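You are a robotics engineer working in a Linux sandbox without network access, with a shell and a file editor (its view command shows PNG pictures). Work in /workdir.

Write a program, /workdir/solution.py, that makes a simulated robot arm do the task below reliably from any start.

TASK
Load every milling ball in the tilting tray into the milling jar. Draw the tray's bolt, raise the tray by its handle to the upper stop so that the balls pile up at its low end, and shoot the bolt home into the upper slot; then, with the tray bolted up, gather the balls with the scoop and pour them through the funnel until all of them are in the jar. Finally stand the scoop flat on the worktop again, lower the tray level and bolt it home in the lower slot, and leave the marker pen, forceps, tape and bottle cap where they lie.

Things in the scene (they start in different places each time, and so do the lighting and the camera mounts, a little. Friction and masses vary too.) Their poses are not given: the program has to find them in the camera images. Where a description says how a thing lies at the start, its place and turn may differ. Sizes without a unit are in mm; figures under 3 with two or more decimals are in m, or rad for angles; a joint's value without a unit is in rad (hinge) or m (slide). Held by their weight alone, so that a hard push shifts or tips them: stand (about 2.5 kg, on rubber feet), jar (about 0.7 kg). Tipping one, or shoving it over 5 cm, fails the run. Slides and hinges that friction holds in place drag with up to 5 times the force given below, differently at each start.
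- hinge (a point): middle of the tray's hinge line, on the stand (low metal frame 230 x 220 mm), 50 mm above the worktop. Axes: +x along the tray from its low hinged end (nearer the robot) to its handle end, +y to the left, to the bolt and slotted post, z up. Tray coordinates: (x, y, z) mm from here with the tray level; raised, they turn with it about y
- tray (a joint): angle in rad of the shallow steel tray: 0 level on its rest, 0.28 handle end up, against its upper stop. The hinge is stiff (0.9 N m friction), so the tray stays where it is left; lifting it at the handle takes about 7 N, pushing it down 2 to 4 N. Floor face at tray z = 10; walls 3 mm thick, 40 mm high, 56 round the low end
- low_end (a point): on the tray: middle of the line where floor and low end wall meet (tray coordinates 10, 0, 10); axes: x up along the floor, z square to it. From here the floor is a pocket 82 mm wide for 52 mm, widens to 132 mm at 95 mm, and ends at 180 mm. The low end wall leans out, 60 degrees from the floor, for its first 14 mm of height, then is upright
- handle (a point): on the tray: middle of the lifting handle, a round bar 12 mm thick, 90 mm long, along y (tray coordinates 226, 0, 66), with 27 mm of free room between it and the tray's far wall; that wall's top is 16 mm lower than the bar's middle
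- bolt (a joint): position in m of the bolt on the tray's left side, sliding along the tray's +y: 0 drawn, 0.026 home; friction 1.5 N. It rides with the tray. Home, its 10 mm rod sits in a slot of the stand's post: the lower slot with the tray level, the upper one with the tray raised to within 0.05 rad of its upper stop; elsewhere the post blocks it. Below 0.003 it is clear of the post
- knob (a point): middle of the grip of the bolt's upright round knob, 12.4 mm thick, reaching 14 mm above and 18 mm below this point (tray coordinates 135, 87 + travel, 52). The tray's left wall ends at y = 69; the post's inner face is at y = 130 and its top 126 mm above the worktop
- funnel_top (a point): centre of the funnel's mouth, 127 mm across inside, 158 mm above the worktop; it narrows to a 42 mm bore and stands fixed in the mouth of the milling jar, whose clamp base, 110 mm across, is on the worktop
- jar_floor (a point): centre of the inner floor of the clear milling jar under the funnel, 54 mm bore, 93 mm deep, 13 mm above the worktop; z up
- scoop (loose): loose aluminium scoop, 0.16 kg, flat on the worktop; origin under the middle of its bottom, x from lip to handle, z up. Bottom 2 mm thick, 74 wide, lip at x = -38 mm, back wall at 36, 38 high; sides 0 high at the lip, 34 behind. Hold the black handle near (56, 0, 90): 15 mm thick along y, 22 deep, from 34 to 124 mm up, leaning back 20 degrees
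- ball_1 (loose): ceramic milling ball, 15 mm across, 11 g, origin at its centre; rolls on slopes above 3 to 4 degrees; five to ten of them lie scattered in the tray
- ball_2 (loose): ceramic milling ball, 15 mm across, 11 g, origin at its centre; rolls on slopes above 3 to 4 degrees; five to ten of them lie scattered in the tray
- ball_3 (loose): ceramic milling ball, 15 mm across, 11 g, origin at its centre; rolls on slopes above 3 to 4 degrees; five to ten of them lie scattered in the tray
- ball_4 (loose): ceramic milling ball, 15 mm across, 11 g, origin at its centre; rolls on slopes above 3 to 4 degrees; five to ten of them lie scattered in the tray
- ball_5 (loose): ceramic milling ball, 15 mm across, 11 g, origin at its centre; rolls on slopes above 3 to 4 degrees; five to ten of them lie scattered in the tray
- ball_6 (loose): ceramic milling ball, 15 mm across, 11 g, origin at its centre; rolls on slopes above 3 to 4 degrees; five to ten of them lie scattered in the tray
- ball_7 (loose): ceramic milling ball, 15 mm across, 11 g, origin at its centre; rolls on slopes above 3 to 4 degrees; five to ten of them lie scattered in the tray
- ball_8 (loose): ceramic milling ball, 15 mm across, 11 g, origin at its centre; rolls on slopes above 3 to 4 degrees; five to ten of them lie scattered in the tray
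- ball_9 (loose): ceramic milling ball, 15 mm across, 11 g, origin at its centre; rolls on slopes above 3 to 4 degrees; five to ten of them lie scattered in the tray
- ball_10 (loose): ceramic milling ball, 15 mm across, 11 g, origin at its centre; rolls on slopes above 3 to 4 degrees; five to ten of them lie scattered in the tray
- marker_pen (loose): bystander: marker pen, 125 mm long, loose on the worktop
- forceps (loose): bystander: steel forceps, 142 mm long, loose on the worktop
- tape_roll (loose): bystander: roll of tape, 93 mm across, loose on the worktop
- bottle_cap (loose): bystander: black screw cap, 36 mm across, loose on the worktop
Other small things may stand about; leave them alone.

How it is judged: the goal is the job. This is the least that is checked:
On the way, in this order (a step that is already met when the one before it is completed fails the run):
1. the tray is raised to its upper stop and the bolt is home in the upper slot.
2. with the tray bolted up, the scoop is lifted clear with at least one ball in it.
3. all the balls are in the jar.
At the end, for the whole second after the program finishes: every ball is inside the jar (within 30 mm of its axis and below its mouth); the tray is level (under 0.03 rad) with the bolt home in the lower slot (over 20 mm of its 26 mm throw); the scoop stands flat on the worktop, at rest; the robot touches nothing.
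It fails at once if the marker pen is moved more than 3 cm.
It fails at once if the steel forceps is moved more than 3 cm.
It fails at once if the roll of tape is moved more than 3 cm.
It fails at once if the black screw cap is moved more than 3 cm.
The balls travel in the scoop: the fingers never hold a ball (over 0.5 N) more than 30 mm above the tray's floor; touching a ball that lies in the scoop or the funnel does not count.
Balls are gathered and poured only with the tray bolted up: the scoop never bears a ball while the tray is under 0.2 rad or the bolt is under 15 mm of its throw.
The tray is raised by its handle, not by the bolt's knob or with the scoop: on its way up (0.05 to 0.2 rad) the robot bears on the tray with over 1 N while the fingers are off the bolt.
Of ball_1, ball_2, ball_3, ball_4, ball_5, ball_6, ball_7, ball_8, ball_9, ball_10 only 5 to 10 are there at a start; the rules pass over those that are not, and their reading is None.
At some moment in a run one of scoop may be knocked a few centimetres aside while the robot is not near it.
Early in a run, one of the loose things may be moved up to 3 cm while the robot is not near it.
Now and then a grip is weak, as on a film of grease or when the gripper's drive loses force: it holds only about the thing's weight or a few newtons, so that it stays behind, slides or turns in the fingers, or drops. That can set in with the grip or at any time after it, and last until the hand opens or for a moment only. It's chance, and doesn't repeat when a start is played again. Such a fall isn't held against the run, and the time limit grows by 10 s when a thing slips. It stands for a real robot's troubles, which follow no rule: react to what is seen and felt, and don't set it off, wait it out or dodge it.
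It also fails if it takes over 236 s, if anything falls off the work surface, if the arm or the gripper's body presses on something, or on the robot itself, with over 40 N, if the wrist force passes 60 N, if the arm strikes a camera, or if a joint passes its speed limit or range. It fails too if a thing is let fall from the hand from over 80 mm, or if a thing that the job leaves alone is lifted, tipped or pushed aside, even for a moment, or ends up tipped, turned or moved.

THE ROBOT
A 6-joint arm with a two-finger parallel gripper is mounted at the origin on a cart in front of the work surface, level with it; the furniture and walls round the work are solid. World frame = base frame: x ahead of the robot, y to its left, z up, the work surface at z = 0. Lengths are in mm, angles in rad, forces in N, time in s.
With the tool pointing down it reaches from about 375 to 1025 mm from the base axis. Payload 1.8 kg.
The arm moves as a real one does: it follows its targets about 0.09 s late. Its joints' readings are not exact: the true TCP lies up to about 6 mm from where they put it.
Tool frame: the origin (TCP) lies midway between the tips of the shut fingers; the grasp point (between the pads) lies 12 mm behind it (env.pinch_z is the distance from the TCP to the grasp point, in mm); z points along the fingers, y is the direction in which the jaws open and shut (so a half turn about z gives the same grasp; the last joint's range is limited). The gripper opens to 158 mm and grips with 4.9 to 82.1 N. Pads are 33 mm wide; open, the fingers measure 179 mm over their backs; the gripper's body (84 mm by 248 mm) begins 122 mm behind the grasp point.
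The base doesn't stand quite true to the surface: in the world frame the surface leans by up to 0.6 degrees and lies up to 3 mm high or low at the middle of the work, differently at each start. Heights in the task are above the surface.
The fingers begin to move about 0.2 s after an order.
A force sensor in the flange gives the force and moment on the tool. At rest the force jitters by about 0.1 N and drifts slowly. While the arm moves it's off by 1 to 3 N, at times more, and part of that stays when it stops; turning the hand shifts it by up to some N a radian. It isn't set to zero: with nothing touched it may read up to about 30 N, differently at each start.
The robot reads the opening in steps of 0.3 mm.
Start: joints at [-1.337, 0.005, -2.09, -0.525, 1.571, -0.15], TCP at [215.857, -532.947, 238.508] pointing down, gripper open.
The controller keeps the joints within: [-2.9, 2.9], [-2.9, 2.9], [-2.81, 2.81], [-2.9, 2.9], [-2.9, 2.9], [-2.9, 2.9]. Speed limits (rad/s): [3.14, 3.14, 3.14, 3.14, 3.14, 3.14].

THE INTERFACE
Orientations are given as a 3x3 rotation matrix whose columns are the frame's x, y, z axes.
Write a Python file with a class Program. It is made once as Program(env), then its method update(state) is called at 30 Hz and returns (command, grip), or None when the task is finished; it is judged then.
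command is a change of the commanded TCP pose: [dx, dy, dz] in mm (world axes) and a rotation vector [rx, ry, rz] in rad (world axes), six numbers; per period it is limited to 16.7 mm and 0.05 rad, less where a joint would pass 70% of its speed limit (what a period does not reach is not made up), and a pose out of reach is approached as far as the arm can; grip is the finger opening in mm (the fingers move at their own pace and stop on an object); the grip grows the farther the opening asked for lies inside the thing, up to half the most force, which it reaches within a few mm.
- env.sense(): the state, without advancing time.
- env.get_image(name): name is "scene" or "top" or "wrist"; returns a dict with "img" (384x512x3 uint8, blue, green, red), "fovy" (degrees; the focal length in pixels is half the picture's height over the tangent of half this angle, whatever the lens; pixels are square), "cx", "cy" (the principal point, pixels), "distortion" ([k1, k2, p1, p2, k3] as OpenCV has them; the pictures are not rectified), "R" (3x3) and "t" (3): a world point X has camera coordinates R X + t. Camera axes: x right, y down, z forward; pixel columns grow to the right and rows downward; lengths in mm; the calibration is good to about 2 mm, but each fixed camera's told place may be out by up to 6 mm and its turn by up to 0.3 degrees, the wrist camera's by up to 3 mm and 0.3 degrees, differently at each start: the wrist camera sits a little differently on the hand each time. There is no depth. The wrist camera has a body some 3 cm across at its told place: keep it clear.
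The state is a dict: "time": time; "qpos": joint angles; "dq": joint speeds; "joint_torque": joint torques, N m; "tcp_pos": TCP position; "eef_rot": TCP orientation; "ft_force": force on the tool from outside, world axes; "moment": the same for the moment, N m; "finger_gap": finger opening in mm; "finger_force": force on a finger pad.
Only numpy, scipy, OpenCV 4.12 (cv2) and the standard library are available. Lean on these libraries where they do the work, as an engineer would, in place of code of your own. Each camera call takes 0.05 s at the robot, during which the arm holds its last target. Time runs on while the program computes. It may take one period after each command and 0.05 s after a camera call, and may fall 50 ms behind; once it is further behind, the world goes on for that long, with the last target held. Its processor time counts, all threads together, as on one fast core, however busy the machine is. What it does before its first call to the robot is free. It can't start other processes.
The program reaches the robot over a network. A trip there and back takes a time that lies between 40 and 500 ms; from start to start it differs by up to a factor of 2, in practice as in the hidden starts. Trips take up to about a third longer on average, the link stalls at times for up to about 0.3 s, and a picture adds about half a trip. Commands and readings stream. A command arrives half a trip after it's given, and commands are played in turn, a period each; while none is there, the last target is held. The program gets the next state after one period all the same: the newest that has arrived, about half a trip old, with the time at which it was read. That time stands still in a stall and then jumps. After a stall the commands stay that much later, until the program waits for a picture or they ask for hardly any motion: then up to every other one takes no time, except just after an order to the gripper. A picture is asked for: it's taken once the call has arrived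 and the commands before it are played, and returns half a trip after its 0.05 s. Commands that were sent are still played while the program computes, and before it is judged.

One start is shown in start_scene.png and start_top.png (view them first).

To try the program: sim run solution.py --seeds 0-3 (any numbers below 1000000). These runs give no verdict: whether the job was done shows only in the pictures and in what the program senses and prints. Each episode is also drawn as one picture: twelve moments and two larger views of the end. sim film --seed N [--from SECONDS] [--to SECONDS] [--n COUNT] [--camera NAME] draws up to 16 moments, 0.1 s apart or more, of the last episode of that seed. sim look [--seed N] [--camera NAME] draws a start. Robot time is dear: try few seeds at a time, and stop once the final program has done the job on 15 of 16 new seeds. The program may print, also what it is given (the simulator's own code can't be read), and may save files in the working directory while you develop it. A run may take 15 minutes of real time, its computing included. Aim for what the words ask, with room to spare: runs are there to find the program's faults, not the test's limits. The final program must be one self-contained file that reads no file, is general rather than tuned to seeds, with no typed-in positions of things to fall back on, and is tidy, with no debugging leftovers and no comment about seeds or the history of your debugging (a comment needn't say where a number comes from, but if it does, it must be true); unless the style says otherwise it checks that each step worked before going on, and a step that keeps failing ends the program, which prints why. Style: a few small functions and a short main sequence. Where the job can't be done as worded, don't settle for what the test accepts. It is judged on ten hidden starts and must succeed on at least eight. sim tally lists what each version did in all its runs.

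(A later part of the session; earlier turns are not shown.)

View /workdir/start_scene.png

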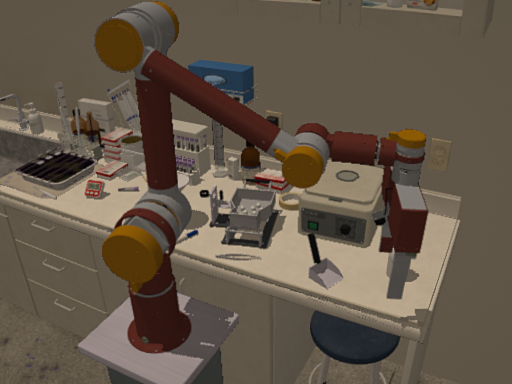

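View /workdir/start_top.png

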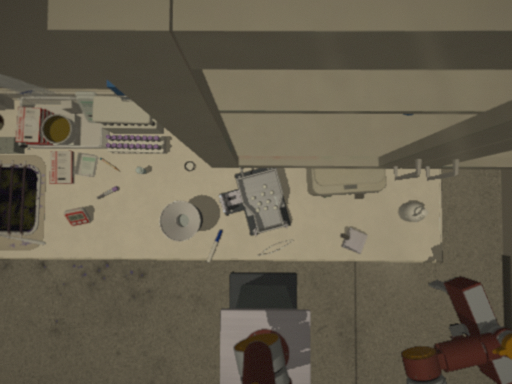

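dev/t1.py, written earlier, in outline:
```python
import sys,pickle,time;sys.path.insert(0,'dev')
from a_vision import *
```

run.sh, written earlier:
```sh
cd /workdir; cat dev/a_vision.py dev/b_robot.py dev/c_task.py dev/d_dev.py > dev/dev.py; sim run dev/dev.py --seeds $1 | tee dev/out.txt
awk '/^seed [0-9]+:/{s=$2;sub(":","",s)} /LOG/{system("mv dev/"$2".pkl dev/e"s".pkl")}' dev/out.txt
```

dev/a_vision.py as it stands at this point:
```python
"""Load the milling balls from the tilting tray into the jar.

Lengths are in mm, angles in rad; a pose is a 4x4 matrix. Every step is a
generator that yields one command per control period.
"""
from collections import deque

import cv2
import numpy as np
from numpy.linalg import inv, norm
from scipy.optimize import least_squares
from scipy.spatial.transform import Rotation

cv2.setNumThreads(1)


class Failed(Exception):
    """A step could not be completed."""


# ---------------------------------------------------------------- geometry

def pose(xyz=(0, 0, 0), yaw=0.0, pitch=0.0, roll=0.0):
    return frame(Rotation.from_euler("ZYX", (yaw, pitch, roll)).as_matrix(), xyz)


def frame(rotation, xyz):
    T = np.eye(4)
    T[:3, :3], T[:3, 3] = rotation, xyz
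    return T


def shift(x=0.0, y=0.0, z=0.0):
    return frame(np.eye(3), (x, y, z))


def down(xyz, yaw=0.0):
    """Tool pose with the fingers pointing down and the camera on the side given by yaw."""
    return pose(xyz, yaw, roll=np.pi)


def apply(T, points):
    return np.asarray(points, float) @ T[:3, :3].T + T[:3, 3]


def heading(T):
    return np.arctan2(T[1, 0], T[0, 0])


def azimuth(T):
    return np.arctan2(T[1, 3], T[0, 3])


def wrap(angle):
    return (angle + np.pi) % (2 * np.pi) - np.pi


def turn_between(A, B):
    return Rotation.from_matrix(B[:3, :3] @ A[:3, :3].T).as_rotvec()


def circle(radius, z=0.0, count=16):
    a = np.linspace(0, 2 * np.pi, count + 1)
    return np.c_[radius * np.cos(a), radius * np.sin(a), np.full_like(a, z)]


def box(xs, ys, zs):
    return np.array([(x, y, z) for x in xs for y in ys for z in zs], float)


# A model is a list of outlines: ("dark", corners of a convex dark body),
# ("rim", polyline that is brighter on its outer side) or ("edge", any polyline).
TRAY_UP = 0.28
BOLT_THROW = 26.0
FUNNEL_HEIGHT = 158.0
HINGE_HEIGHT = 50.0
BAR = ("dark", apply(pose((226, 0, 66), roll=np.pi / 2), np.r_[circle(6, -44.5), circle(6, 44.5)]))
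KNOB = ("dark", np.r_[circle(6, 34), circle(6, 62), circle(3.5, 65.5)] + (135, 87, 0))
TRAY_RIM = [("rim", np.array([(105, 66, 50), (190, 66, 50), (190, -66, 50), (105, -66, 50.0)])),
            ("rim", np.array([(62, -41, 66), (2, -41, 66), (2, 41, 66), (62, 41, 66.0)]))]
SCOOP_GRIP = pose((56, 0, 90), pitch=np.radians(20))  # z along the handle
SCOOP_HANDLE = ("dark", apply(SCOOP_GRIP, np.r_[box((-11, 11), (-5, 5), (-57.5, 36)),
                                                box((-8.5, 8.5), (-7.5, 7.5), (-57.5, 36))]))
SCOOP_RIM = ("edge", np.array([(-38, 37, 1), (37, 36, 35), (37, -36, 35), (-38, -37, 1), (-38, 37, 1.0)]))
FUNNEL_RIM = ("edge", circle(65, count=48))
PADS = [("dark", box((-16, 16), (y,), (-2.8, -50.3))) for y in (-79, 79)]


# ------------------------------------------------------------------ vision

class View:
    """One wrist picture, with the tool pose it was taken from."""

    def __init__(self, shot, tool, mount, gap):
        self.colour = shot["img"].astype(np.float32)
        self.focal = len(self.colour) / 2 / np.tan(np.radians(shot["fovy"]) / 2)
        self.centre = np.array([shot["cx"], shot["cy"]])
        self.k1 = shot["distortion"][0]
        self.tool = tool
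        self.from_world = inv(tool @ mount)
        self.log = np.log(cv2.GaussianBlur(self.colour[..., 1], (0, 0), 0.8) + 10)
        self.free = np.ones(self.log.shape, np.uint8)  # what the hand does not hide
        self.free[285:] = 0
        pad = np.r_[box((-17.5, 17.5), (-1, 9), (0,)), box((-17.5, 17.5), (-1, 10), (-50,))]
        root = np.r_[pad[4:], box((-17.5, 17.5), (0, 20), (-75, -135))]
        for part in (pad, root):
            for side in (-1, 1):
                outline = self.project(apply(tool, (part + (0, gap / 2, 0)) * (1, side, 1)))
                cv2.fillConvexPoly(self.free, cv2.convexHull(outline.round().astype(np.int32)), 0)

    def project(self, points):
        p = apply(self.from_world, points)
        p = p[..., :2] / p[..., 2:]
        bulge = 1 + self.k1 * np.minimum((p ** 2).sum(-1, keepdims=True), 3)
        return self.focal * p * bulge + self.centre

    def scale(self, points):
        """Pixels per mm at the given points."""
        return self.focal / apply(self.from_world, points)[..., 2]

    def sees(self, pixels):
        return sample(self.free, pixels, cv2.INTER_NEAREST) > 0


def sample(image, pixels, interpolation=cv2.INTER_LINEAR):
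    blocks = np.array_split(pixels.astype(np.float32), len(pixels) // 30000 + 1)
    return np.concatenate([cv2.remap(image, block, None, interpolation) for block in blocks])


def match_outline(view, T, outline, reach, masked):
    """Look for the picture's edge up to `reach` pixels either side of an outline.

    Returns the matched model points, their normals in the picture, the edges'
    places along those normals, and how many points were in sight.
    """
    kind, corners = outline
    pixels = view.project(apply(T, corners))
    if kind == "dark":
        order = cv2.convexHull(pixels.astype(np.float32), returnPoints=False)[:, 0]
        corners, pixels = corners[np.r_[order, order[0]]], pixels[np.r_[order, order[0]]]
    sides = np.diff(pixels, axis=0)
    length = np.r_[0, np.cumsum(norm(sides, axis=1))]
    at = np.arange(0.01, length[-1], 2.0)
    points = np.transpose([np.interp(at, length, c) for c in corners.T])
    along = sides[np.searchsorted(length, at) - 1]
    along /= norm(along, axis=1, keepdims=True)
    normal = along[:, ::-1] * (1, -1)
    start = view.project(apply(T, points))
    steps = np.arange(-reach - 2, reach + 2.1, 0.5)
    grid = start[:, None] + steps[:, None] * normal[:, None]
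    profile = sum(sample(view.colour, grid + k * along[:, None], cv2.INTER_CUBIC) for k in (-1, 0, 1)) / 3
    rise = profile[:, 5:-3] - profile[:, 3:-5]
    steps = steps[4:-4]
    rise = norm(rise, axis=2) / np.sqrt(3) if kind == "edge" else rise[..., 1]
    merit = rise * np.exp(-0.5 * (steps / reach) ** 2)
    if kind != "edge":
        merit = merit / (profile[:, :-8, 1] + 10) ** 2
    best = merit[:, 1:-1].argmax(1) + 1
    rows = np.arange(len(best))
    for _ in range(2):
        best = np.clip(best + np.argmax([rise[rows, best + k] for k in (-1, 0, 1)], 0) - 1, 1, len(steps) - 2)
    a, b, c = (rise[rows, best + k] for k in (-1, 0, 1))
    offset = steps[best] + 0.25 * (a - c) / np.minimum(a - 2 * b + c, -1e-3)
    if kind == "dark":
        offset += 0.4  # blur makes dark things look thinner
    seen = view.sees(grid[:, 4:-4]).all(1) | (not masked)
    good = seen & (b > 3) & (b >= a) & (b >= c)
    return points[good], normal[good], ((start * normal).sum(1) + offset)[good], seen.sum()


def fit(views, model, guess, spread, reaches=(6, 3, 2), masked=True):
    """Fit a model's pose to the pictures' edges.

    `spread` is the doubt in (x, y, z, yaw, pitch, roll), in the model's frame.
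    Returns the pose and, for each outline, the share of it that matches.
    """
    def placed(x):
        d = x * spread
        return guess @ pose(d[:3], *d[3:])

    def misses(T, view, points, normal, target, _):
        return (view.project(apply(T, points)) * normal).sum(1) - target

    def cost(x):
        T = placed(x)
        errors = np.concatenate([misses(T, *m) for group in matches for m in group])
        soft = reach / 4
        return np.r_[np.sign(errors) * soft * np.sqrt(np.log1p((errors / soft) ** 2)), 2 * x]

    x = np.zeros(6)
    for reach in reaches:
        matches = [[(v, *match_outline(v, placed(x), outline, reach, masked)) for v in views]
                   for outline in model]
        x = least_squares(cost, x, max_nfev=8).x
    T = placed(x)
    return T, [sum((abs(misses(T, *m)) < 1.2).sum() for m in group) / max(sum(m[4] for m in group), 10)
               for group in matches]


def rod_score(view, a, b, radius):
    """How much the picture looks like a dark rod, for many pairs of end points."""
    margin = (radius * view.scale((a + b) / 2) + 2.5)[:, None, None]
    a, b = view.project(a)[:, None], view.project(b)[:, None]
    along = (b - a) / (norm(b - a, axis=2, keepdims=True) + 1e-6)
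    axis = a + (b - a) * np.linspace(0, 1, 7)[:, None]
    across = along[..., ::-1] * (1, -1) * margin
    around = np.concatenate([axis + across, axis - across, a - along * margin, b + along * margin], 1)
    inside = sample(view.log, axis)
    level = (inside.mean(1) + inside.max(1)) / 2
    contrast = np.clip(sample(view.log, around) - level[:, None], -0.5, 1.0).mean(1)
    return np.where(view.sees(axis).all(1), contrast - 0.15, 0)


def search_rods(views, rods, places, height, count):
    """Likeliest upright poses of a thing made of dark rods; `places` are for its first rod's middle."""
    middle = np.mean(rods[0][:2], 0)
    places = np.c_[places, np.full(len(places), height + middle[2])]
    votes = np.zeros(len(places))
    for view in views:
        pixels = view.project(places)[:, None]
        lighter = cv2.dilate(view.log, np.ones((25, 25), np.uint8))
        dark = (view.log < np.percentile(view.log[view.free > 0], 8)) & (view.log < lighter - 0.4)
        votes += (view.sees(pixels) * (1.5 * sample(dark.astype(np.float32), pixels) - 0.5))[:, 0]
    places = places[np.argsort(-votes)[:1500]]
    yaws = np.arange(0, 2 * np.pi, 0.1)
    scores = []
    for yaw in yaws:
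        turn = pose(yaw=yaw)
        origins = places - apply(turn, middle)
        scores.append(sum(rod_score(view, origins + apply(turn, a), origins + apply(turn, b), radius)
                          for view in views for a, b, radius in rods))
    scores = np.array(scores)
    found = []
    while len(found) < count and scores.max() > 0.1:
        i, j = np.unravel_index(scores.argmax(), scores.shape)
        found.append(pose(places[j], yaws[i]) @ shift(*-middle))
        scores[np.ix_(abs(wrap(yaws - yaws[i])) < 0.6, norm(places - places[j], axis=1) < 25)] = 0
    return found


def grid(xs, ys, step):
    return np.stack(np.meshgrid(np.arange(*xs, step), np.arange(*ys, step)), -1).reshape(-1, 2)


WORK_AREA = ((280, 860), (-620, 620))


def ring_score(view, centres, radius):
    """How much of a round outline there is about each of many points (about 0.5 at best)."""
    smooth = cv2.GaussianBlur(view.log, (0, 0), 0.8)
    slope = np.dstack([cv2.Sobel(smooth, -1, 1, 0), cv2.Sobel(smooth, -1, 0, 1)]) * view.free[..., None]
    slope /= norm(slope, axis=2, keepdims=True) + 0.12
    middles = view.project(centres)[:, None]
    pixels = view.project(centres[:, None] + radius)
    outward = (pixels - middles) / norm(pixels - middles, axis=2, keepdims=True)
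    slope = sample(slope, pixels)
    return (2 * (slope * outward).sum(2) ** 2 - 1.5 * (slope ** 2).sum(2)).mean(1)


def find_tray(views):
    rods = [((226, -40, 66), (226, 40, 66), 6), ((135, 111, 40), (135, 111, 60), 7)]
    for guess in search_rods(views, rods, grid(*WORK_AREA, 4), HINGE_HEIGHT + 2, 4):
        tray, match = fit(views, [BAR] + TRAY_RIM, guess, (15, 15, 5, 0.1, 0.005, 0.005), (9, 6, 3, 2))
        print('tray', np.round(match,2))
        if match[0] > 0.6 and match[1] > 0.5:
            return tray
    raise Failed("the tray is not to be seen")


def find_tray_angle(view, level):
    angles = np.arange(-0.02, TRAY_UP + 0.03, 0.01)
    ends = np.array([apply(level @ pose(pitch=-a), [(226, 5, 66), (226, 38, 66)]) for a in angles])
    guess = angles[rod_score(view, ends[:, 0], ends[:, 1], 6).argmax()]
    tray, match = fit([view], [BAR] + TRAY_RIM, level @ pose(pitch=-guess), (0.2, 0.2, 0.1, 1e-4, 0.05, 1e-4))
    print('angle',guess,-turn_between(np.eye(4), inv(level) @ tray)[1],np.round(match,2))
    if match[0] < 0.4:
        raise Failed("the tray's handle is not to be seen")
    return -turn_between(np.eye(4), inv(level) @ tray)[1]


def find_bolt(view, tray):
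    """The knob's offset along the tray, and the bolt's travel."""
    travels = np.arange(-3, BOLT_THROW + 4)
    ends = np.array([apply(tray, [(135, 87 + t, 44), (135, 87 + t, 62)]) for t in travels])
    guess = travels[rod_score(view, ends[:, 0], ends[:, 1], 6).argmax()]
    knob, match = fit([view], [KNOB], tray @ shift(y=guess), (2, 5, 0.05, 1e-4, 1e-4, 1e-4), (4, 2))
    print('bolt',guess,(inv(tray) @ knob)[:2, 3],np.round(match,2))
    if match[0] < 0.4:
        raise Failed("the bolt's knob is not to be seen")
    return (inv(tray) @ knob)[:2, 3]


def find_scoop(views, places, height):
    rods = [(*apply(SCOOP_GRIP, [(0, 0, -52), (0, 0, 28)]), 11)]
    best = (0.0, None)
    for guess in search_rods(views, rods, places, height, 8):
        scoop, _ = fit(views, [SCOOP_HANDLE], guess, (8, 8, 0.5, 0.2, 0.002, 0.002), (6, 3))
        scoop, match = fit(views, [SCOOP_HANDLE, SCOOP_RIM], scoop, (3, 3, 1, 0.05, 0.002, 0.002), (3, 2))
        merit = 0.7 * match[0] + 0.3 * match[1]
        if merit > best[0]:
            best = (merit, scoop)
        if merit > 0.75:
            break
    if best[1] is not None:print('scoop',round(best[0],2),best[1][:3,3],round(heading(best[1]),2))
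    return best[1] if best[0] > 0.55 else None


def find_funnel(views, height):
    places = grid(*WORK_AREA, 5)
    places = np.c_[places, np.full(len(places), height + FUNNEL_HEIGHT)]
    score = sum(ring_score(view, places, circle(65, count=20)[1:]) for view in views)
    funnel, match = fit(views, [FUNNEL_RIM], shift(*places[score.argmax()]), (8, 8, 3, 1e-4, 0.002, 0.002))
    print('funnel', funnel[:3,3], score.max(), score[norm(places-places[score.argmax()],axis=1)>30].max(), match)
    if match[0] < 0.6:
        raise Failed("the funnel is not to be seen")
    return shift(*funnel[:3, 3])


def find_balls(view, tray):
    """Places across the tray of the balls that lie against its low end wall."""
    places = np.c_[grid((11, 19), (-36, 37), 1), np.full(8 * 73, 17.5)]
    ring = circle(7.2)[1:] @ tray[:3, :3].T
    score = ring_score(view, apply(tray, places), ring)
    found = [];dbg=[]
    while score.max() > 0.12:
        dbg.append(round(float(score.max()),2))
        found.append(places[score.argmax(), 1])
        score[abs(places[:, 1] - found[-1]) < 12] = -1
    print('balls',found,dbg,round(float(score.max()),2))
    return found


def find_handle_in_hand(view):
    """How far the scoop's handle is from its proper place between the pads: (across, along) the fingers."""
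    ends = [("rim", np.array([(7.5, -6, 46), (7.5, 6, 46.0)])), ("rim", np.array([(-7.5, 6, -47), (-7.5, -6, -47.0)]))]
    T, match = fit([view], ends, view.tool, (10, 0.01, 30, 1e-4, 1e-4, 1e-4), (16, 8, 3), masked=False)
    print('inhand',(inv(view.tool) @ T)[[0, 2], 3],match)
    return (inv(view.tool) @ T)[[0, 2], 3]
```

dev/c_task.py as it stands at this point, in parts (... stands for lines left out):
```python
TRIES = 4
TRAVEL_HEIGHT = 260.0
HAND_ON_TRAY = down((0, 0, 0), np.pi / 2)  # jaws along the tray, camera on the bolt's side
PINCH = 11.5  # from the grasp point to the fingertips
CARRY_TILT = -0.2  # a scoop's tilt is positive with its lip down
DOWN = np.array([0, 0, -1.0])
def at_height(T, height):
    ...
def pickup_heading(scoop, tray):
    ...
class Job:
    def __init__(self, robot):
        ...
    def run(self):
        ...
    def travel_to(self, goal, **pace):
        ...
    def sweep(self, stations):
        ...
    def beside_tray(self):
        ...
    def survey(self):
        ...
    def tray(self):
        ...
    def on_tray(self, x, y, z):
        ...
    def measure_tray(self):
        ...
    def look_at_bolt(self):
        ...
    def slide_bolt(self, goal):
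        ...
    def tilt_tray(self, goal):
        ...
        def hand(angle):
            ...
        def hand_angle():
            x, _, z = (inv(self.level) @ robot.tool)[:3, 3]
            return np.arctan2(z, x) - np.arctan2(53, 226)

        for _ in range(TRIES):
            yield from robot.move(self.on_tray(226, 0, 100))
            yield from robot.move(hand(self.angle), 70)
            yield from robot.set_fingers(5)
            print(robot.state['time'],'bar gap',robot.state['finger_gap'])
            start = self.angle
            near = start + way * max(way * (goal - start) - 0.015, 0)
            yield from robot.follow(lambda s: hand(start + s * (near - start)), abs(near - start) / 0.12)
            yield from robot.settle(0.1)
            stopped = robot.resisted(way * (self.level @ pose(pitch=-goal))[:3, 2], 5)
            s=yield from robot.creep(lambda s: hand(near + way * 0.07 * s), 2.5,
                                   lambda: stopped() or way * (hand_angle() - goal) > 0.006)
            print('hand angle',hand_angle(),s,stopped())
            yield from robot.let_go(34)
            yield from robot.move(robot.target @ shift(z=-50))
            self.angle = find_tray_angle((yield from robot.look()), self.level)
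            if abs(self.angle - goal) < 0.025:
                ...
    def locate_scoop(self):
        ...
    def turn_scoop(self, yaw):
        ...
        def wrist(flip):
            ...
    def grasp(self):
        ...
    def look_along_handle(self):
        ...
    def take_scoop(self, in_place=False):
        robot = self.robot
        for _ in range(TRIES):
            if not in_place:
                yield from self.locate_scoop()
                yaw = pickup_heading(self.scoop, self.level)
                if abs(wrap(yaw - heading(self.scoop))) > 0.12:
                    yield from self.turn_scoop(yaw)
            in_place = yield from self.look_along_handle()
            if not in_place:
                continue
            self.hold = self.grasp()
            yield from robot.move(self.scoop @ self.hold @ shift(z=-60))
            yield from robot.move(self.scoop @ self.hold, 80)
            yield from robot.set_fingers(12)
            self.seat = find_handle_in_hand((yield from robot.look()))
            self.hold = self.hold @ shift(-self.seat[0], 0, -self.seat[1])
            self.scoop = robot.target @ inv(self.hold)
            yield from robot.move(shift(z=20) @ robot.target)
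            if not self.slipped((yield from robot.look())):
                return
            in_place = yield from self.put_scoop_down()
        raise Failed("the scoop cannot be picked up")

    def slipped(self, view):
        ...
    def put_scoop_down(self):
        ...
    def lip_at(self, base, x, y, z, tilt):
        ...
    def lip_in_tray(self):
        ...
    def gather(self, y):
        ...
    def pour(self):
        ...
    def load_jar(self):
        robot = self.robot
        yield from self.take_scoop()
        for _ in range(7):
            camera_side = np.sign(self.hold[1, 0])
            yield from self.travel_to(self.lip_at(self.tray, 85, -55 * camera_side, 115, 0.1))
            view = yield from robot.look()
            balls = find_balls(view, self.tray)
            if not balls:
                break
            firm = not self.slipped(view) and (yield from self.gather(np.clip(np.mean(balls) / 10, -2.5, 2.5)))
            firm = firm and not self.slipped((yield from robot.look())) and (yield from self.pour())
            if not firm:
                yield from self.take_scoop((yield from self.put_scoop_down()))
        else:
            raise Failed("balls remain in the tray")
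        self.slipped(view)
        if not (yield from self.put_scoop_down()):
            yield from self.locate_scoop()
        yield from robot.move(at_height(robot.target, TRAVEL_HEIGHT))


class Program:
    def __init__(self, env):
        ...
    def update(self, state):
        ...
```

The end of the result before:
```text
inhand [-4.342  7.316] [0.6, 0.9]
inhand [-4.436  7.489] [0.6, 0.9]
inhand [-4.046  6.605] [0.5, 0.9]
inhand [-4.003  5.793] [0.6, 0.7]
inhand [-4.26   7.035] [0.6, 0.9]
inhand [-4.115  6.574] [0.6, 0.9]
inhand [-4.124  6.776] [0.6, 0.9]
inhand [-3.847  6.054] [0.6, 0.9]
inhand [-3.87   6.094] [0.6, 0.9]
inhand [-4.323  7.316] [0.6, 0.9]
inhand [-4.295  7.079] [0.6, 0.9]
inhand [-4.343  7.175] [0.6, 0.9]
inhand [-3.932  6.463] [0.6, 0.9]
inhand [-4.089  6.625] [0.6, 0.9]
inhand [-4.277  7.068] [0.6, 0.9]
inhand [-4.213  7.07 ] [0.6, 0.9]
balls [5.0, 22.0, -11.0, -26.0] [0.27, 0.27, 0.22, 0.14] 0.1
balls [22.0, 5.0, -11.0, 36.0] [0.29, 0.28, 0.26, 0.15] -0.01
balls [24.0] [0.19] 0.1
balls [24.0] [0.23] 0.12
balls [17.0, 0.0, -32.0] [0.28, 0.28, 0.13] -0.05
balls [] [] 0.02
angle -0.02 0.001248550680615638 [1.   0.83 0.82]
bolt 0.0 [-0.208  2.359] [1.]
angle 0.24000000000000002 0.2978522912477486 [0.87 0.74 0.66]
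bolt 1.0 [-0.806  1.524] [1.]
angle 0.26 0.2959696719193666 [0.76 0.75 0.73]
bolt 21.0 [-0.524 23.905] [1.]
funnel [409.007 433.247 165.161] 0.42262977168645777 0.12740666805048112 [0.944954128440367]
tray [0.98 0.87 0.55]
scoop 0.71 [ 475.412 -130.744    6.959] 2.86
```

```bash
cd /workdir; python3 - <<'E'
s=open('dev/a_vision.py').read()
s=s.replace("(7.5, -6, 46), (7.5, 6, 46.0)","(7.5, -6, 36), (7.5, 6, 36.0)")
open('dev/a_vision.py','w').write(s)
s=open('dev/c_task.py').read()
s=s.replace("            self.hold = self.hold @ shift(-self.seat[0], 0, -self.seat[1])\n","").replace("abs(self.angle - goal) < 0.025","abs(self.angle - goal) < 0.035")
s=s.replace("""        for _ in range(7):""","""        for k in range(7):""").replace("            if not balls:\n","            if k==0 and not balls:balls=[0]\n            if not balls:\n")
open('dev/c_task.py','w').write(s)
E
time sh dev/run.sh 0,23,8,20
```

```text
seed 0: ran (147.07 s, 2.67 s of it while the program computed)
  peaks (forces smoothed over 0.04 s; joint_speed as a share of its limit): {'wrist_N': 27.2, 'joint_speed': 0.54}
  printed:
    LOG r44068
    pads [-0.672 -0.366  0.202] [0.8714285714285714, 0.8648648648648649]
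    tray [0.98 0.87 0.54]
    funnel [408.697 433.268 165.938] 0.41539417573133325 0.12365630217461998 [0.9587155963302753]
    scoop 0.71 [460.826 -80.477   5.638] 2.67
    sync [ 0.349 -2.016  1.375]
    level [442.65  148.41   56.396] [ 1.331 -3.395  0.632] [-0.298  0.002  0.002] [0.66 0.61 0.72] touch 1.4562831768420779
    bolt 20.0 [ 2.304 21.429] [1.]
    17.0667 bolt gap 11.199999999999998
    moved to -2.888221292851995
    bolt -3.0 [ 1.414 -2.445] [1.]
    23.025 bar gap 25.759999999999998
    hand angle 0.29249945982102415 True False
    angle 0.31 0.2738574464338246 [0.9  0.43 0.82]
    bolt -3.0 [ 1.427 -1.934] [0.96]
    32.0583 bolt gap 11.199999999999998
    moved to 28.69349223868153
    bolt 28.0 [ 2.646 28.363] [1.]
    scoop 0.71 [ 475.662 -131.175    7.785] 2.85
    along [-3.569  0.115 -0.004] -0.038820541121272 [0.84 0.78]
    inhand [ 4.261 -8.145] [0.7, 0.9]
    inhand [ 3.844 -7.22 ] [0.7, 0.9]
    balls [] [] 0.1
    inhand [ 3.717 -6.85 ] [0.7, 0.9]
    67.0333 floor -1.3679971239648037 corner 5.37547356720134
    inhand [-1.196  5.491] [0.6, 0.9]
    SLIP 72.7417
    put -11.204000059477409
    along [0.549 2.87  0.003] -0.030648368491973166 [0.57 0.46]
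    scoop 0.71 [ 473.18  -133.017    7.87 ] 1.77
    along [-4.349 -1.329 -0.   ] -0.02465839391486275 [0.7  0.59]
    inhand [ 3.617 -7.951] [0.7, 0.9]
    inhand [ 3.448 -7.715] [0.7, 0.9]
    balls [31.0] [0.31] 0.03
    inhand [ 3.182 -7.215] [0.7, 0.9]
    112.7167 floor -4.214231988829953 corner 11.545853584941106
    inhand [ 4.127 -8.629] [0.7, 0.9]
    inhand [ 3.944 -8.223] [0.7, 0.9]
    balls [] [] 0.02
    inhand [ 4.126 -8.833] [0.7, 0.9]
    put 4.334943033023592
    along [-2.594  4.321  0.   ] -0.06653287593641294 [0.52 0.33]
    scoop 0.72 [ 467.891 -140.115    7.723] 1.71
    bolt 29.0 [ 0.35  29.314] [0.33]
    Stopped: the bolt's knob is not to be seen.
seed 23: ran (27.92 s, 0.8 s of it while the program computed)
  peaks (forces smoothed over 0.04 s; joint_speed as a share of its limit): {'wrist_N': 14.88, 'joint_speed': 0.45}
  printed:
    LOG r111205
    pads [ 0.025 -0.668 -1.649] [0.9014084507042254, 0.96]
    tray [0.98 0.91 0.77]
    funnel [446.776 245.601 161.634] 0.44867557887597687 0.12146813824004181 [0.8900343642611683]
    scoop 0.8 [ 424.319 -157.532    6.706] 2.98
    sync [ 0.361 -2.012  1.375]
    level [507.643 126.547  57.051] [ 1.849 -0.547  0.461] [-0.419 -0.001  0.001] [0.48 0.56 0.67] touch 1.14494187485532
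    bolt 22.0 [ 0.416 21.684] [1.]
    17.4 bolt gap 11.199999999999998
    moved to -2.990795777821063
    bolt -2.0 [-0.108 -2.955] [1.]
    23.175 bolt gap 11.199999999999998
    moved to -9.24824373040434
    bolt -3.0 [-1.379 -3.906] [0.17]
    Stopped: the bolt's knob is not to be seen.
seed 8: ran (43.08 s, 0.86 s of it while the program computed)
  peaks (forces smoothed over 0.04 s; joint_speed as a share of its limit): {'wrist_N': 15.39, 'joint_speed': 0.44}
  printed:
    LOG r2354
    pads [ 0.233 -1.825  0.358] [0.8571428571428571, 0.8356164383561644]
    tray [0.95 0.86 0.7 ]
    funnel [ 440.28  -301.329  159.574] 0.2379981830167162 0.10189079773669989 [0.9215686274509803]
    scoop 0.78 [418.362 366.021   2.222] -0.05
    sync [ 0.501 -1.997  1.504]
    level [445.92   54.235  51.081] [ 0.554 -1.507 -1.037] [ 0.092 -0.001  0.002] [0.51 0.71 0.79] touch 2.7160159870550444
    bolt 22.0 [ 1.821 21.195] [1.]
    17.175 bolt gap 11.199999999999998
    moved to -1.5859053023713017
    bolt -1.0 [ 1.566 -1.273] [1.]
    23.6583 bar gap 11.199999999999998
    hand angle 0.28670087662790006 True False
    angle 0.31 0.3220580446129617 [0.82 0.73 0.69]
    31.1417 bar gap 11.199999999999998
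    hand angle 0.32196676229962035 True False
    angle 0.31 0.3237189545276657 [0.84 0.75 0.64]
    35.1083 bar gap 11.199999999999998
    hand angle 0.32297160912639783 True False
    angle 0.26999999999999996 0.3202910970693666 [0.83 0.78 0.69]
    39.1 bar gap 11.199999999999998
    hand angle 0.3188398181645334 True False
    angle 0.31 0.31611318346012285 [0.82 0.79 0.74]
    Stopped: the tray stays at 0.32 rad instead of 0.28 rad.
seed 20: ran (109.52 s, 1.91 s of it while the program computed)
  peaks (forces smoothed over 0.04 s; joint_speed as a share of its limit): {'wrist_N': 19.04, 'joint_speed': 0.64}
  printed:
    LOG r91915
    pads [ 0.976 -0.916 -0.342] [0.9714285714285714, 0.9594594594594594]
    tray [0.93 0.89 0.73]
    funnel [ 425.12  -329.881  161.891] 0.34011921051492666 0.16152039353464379 [0.9278846153846154]
    scoop 0.7 [368.891 448.168   4.142] -0.94
    sync [ 0.351 -2.018  1.379]
    level [455.665 109.991  53.333] [ 1.372 -2.698 -0.908] [-0.235 -0.     0.   ] [0.54 0.62 0.82] touch 2.389910582652149
    bolt 26.0 [ 2.568 22.934] [1.]
    17.725 bolt gap 11.199999999999998
    moved to -1.515012501575427
    bolt 3.0 [ 1.754 -1.464] [1.]
    23.8083 bar gap 11.199999999999998
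    hand angle 0.2861204230261581 True False
    angle 0.26 0.28001960598249737 [0.87 0.23 0.46]
    bolt 4.0 [ 1.056 -0.667] [0.91]
    32.5 bolt gap 10.92
    moved to 26.91160479780487
    bolt 27.0 [ 1.716 25.632] [1.]
    scoop 0.77 [365.417 445.377   5.371] -0.82
    along [-3.513  0.357 -0.   ] -0.04500322728973413 [0.79 0.45]
    inhand [  6.408 -14.62 ] [0.7, 1.0]
    inhand [  5.619 -12.654] [0.7, 1.0]
    balls [32.0, 8.0] [0.27, 0.13] 0.11
    inhand [  6.133 -14.127] [0.7, 1.0]
    66.475 floor 0.014250438761042261 corner 2.0812888299256684
    inhand [ 3.733 -8.386] [0.7, 0.9]
    SLIP 72.1167
    put -4.910940505255127
    along [-0.92   0.949  0.001] -0.022226873304428855 [0.91 0.6 ]
    along [0.077 0.445 0.   ] -0.003278279383188659 [0.89 0.63]
    inhand [1.478 0.583] [0.7, 0.9]
    inhand [1.694 0.105] [0.7, 0.9]
    balls [] [] 0.06
    inhand [ 2.262 -1.46 ] [0.7, 0.9]
    put 0.1929342812949102
    along [-3.387 -0.742  0.002] -0.007791145831682405 [0.8  0.67]
    bolt 29.0 [ 2.835 26.732] [0.75]
    103.7917 bolt gap 9.52
    moved to -6.8248724991815095
    bolt 10.0 [ 1.213 10.358] [0.39]
    Stopped: the bolt's knob is not to be seen.
seed 0 drawn, picture: /workdir/pics/film_15_0.png
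seed 8 drawn, picture: /workdir/pics/film_15_8.png
seed 20 drawn, picture: /workdir/pics/film_15_20.png
seed 23 drawn, picture: /workdir/pics/film_15_23.png
4 run

real	4m45.203s
user	0m0.053s
sys	0m0.035s
```

```bash
cd /workdir; cat > dev/t5.py <<'E'
import sys;sys.path.insert(0,'dev')
from t1 import *
def load(s):
    log,im=pickle.load(open(f'dev/e{s}.pkl','rb'));return log,im,[View(c,c['tool'],c['mount'],c['gap']) for c in im]
def dots(I,v,T,model,s,reach=3):
    for o in model:
        P,n,d,_=match_outline(v,T,o,reach,True);p=v.project(apply(T,P));q=p+n*(d-(p*n).sum(1))[:,None]
        for u in q:cv2.circle(I,tuple(((u+.5)*s-.5).round().astype(int).tolist()),1,(0,0,255),-1)
    return I
if __name__=='__main__':
  out=[]
  for s in(0,8,20):
    log,im,V=load(s);T=im[4]['job']['level'];M=[BAR]+TRAY_RIM
    out.append(np.hstack([dots(draw(V[i],[(T,M)],3),V[i],T,M,3)[150:900,300:1250] for i in(4,5)]))
  cv2.imwrite('a.png',np.vstack(out))
E
python3 dev/t5.py
```

View /workdir/a.png

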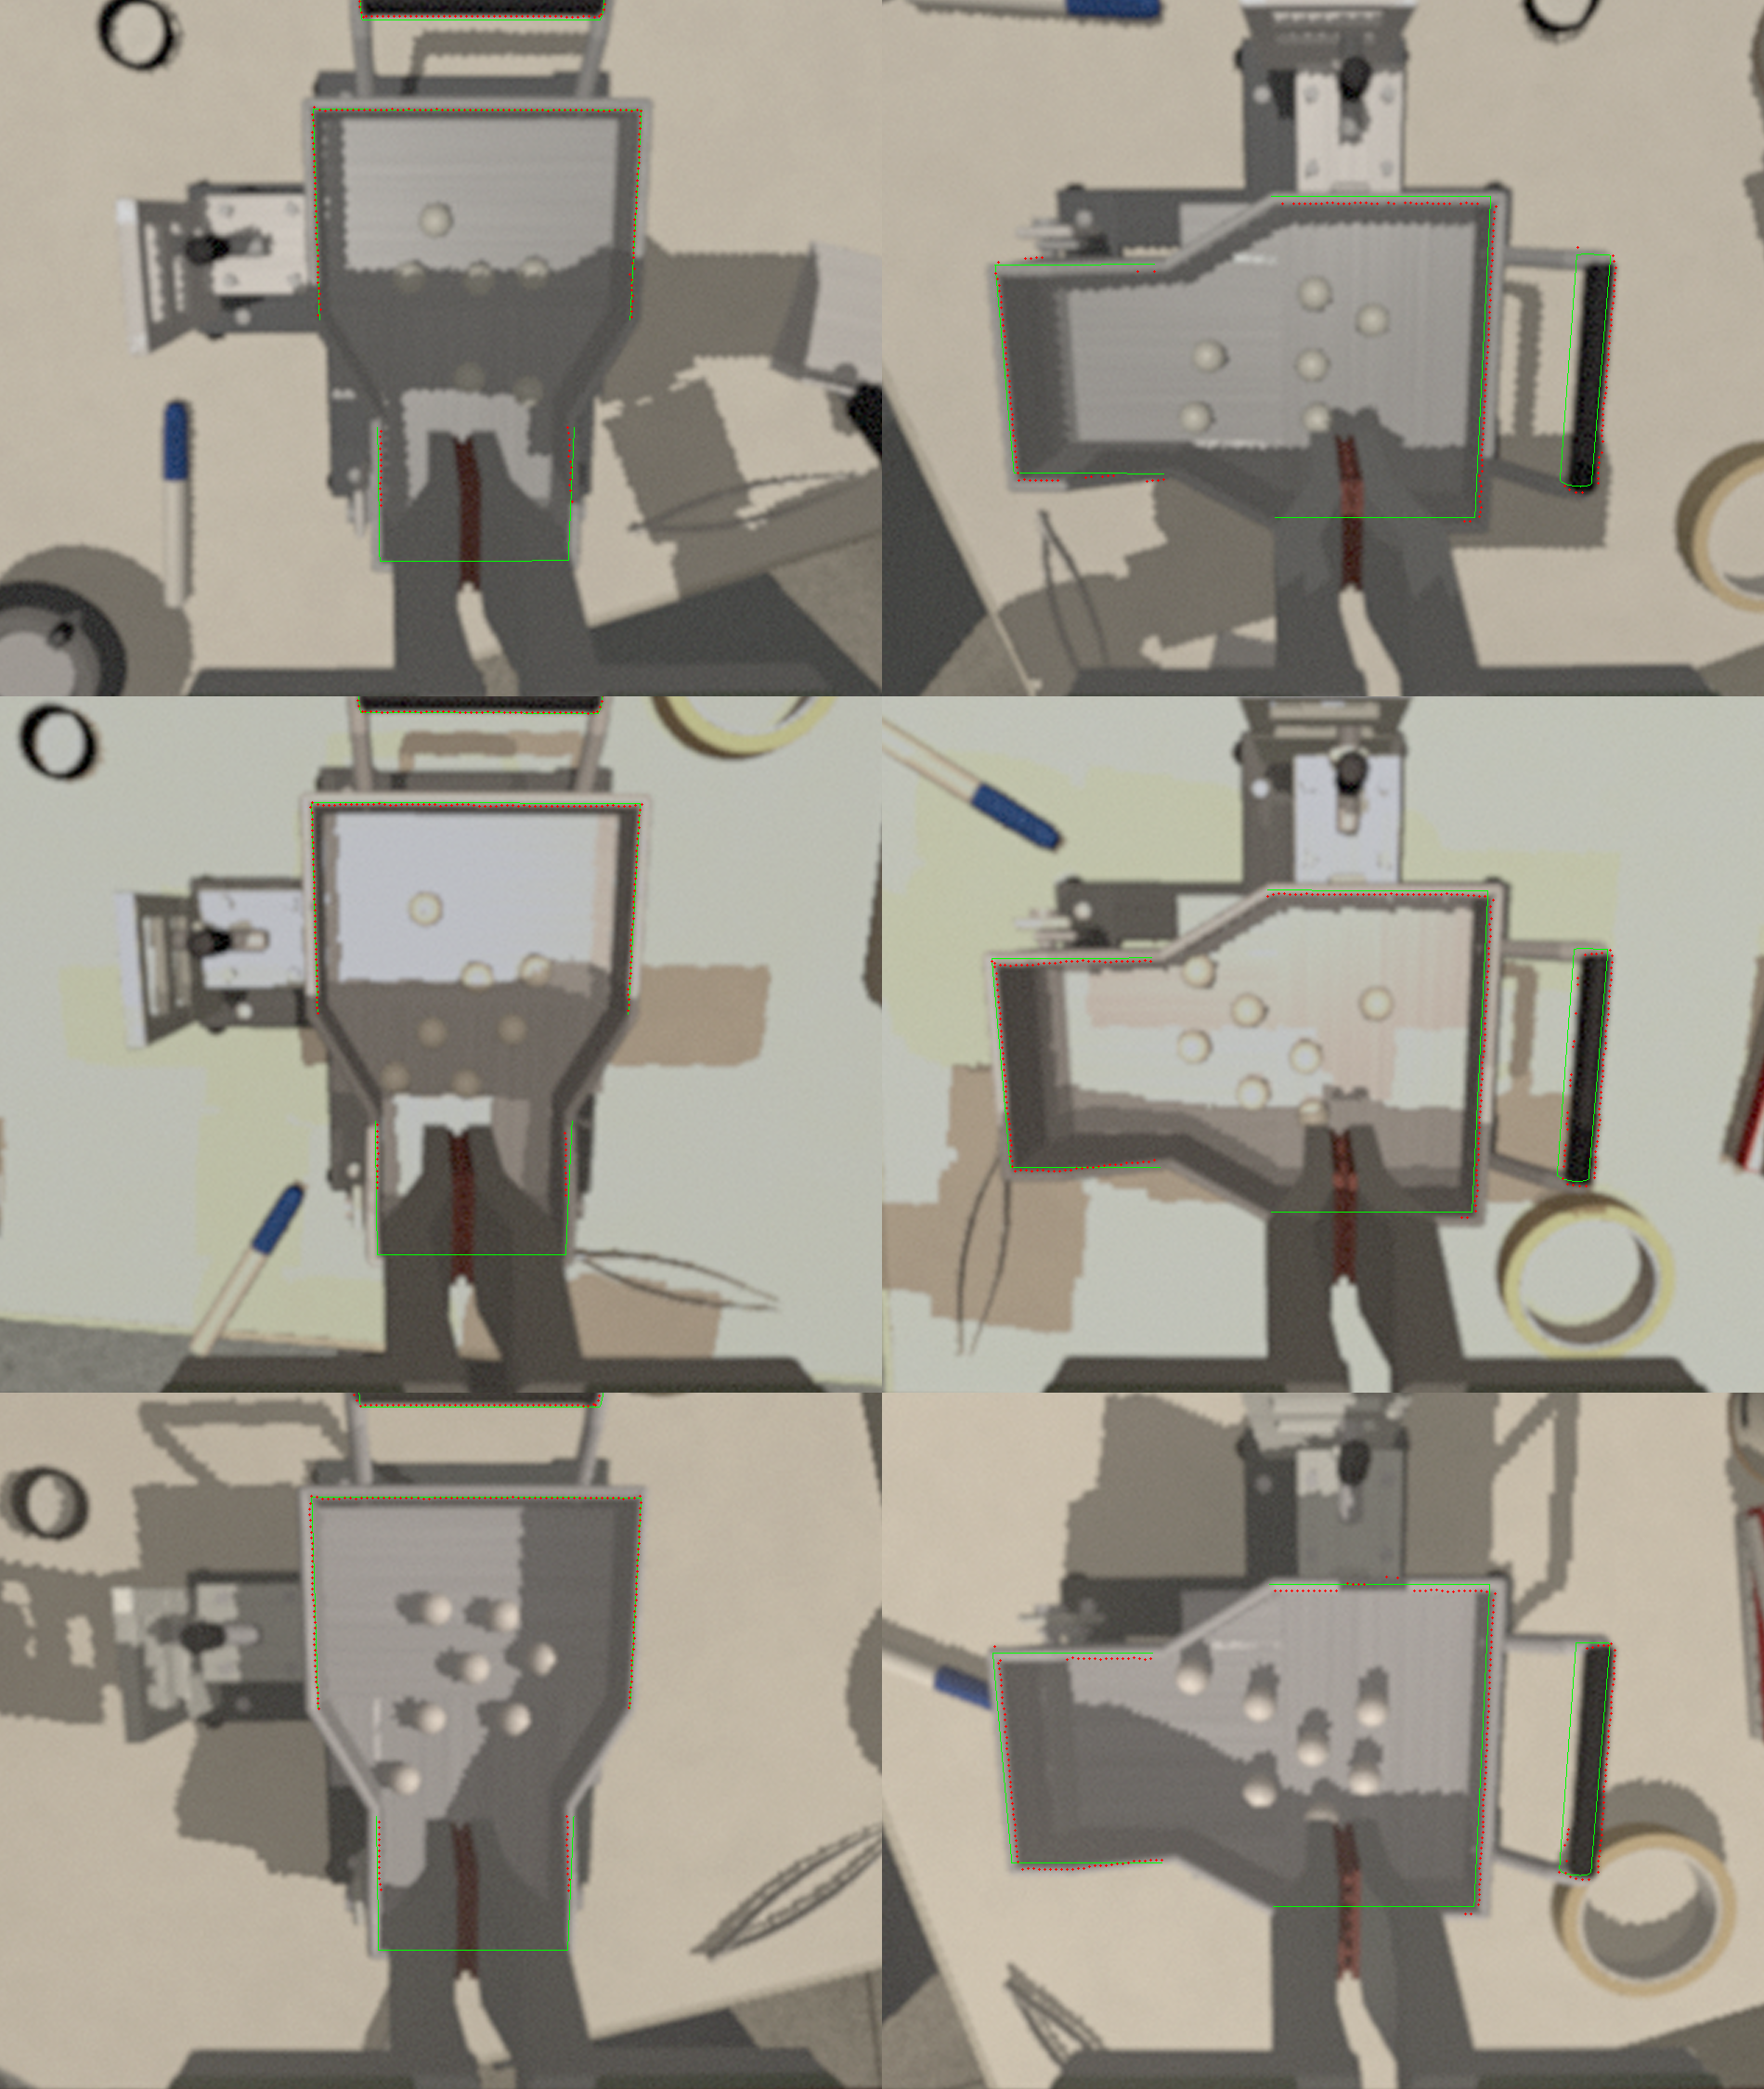

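```bash
cd /workdir; cat > dev/bundle.py <<'E'
import sys;sys.path.insert(0,'dev')
from t5 import *
import a_vision
def fk(q):
    return pose((0,0,304.1),q[0])@pose(pitch=q[1])@pose((0,0,451.74),pitch=-q[2])@pose((0,86.23,423.04),pitch=q[3]-np.pi/2)@pose((199.95,0,0),roll=q[4]-np.pi/2)@pose((0,0,-305.29),-q[5])@pose(roll=np.pi)
seeds=eval(sys.argv[1]);D=[]
for s in seeds:
    log,im,V=load(s);t=np.array([l[0]['time'] for l in log]);T=im[6]['job']['level']
    vs=V[1:7]
    for v,c in zip(vs,im[1:7]):v.q=log[np.searchsorted(t,c['time']+1e-3)][0]['qpos'];v.mount=c['mount'];v.f0=v.focal;v.F=v.tool@inv(fk(v.q))
    q=min(log,key=lambda l:norm(l[0]['tcp_pos']-apply(T,(226,20,72)))+(l[0]['time']>17)*99)[0]['qpos']
    D.append((vs,T,q))
names='cx cy cz crz cry crx f rimbias bias lowz lowx barlen farx knx kntop'.split();NG=len(names)
sg=np.r_[3,3,3,.003,.003,.003,.005,1,1,2,2,2,1,1,2];ss=np.r_[9,9,9,.05,.006,.006,.002,.002,.002,.002,.002,.002,.002,3];NS=len(ss)
sig=np.r_[sg,np.tile(ss,len(D))]
parts=[BAR,('dark',KNOB[1]+(0,24,0))]+TRAY_RIM
def setup(x):
    g=x[:NG];out=[]
    for k,(vs,T,q) in enumerate(D):
        y=x[NG+k*NS:NG+(k+1)*NS];dq=np.r_[0,y[6:10],0]
        for v in vs:
            R=shift(z=-30)@pose((0,0,0),*(g[3:6]+y[10:13]))@shift(z=30)
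            v.from_world=inv(v.F@fk(v.q+dq)@shift(*g[:3])@R@v.mount);v.focal=v.f0*(1+g[6])
        out.append((T@pose(y[:3],*y[3:6]),y,(fk(q+dq)-fk(q))[:3,3]))
    return out
def deform(k,P,g,y):
    P=P.copy()
    if k==0:P[:,1]*=1+g[11]/45
    if k==1:P[:,1]+=y[13];P[:,0]+=g[13];P[:,2]+=g[14]*(P[:,2]-34)/32
    if k==2:P[:,0]+=g[12]
    if k==3:P[:,2]+=g[9];P[:,0]+=g[10]
    return P
x=np.zeros(len(sig))
for reach in(5,3,3,2):
    S=setup(x);M=[]
    for j,(vs,_,_) in enumerate(D):
        for v in vs:
            for k,p in enumerate(parts):
                P,n,d,_=match_outline(v,S[j][0],(p[0],deform(k,p[1],x,S[j][1])),reach,True)
                if len(P):
                    Q=P.copy()
                    for _ in range(6):Q+=P-deform(k,Q,x,S[j][1])
                    M.append((j,v,k,Q,n,d))
    def one(S,x,j,v,k,P,n,d):return (v.project(apply(S[j][0],deform(k,P,x,S[j][1])))*n).sum(1)-d-(x[7] if k>1 else x[8])
    def res(x):
        S=setup(x);e=np.concatenate([one(S,x,*m) for m in M]);c=reach/5
        return np.r_[np.sign(e)*c*np.sqrt(np.log1p((e/c)**2)),x/sig*1.5,[5*((apply(s[0],(226,20,72))-apply(d[1],(226,20,72))-s[2])[2]) for s,d in zip(S,D)]]
    r=least_squares(res,x,x_scale=sig,max_nfev=6);x=r.x;print(np.median(abs(r.fun)))
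print({n:round(float(a),4) for n,a in zip(names,x)});S=setup(x)
for j,s in enumerate(S):print(seeds[j],s[1]*np.r_[1,1,1,[1000]*10,1],s[2],[np.median(abs(np.concatenate([one(S,x,*m) for m in M if m[1] is v]))).round(2) for v in D[j][0]])
E
OMP_NUM_THREADS=1 python3 dev/bundle.py 0,8,20,23
```

```text
0.18773731572179056
0.17235807729689634
0.17151603518390252
0.16233020540274393
{'cx': 1.9352, 'cy': -0.5304, 'cz': 1.4531, 'crz': 0.0017, 'cry': -0.0023, 'crx': -0.0024, 'f': -0.0056, 'rimbias': 0.2976, 'bias': 0.1953, 'lowz': -0.6565, 'lowx': -0.1708, 'barlen': 0.0048, 'farx': -0.2458, 'knx': 0.0638, 'kntop': 1.678}
0 [ -0.347   2.257  -0.607 -17.481   1.71    2.212   0.278  -0.976   1.362  -1.448   1.744  -0.733  -2.957  -0.429] [-1.038 -0.464 -0.952] [0.13, 0.24, 0.17, 0.18, 0.15, 0.35]
8 [-0.273  2.336 -0.575 -8.571  2.05  -0.436  0.947 -0.2    1.308  0.407 -1.19  -1.321  1.559 -1.52 ] [-0.689  0.116 -0.998] [0.21, 0.12, 0.12, 0.2, 0.18, 0.32]
20 [  0.539   2.321  -1.149 -18.166  -2.399  -2.393   0.527  -0.532   0.074  -0.381   0.417   0.731  -1.252   1.081] [-0.433 -0.11  -0.643] [0.17, 0.18, 0.15, 0.14, 0.18, 0.14]
23 [-1.361  0.562 -1.557 -4.897 -1.459 -2.019  0.936 -0.87   1.123 -0.761 -0.207  0.287  1.567 -0.676] [-1.021 -0.185 -1.352] [0.16, 0.15, 0.13, 0.18, 0.21, 0.18]
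```

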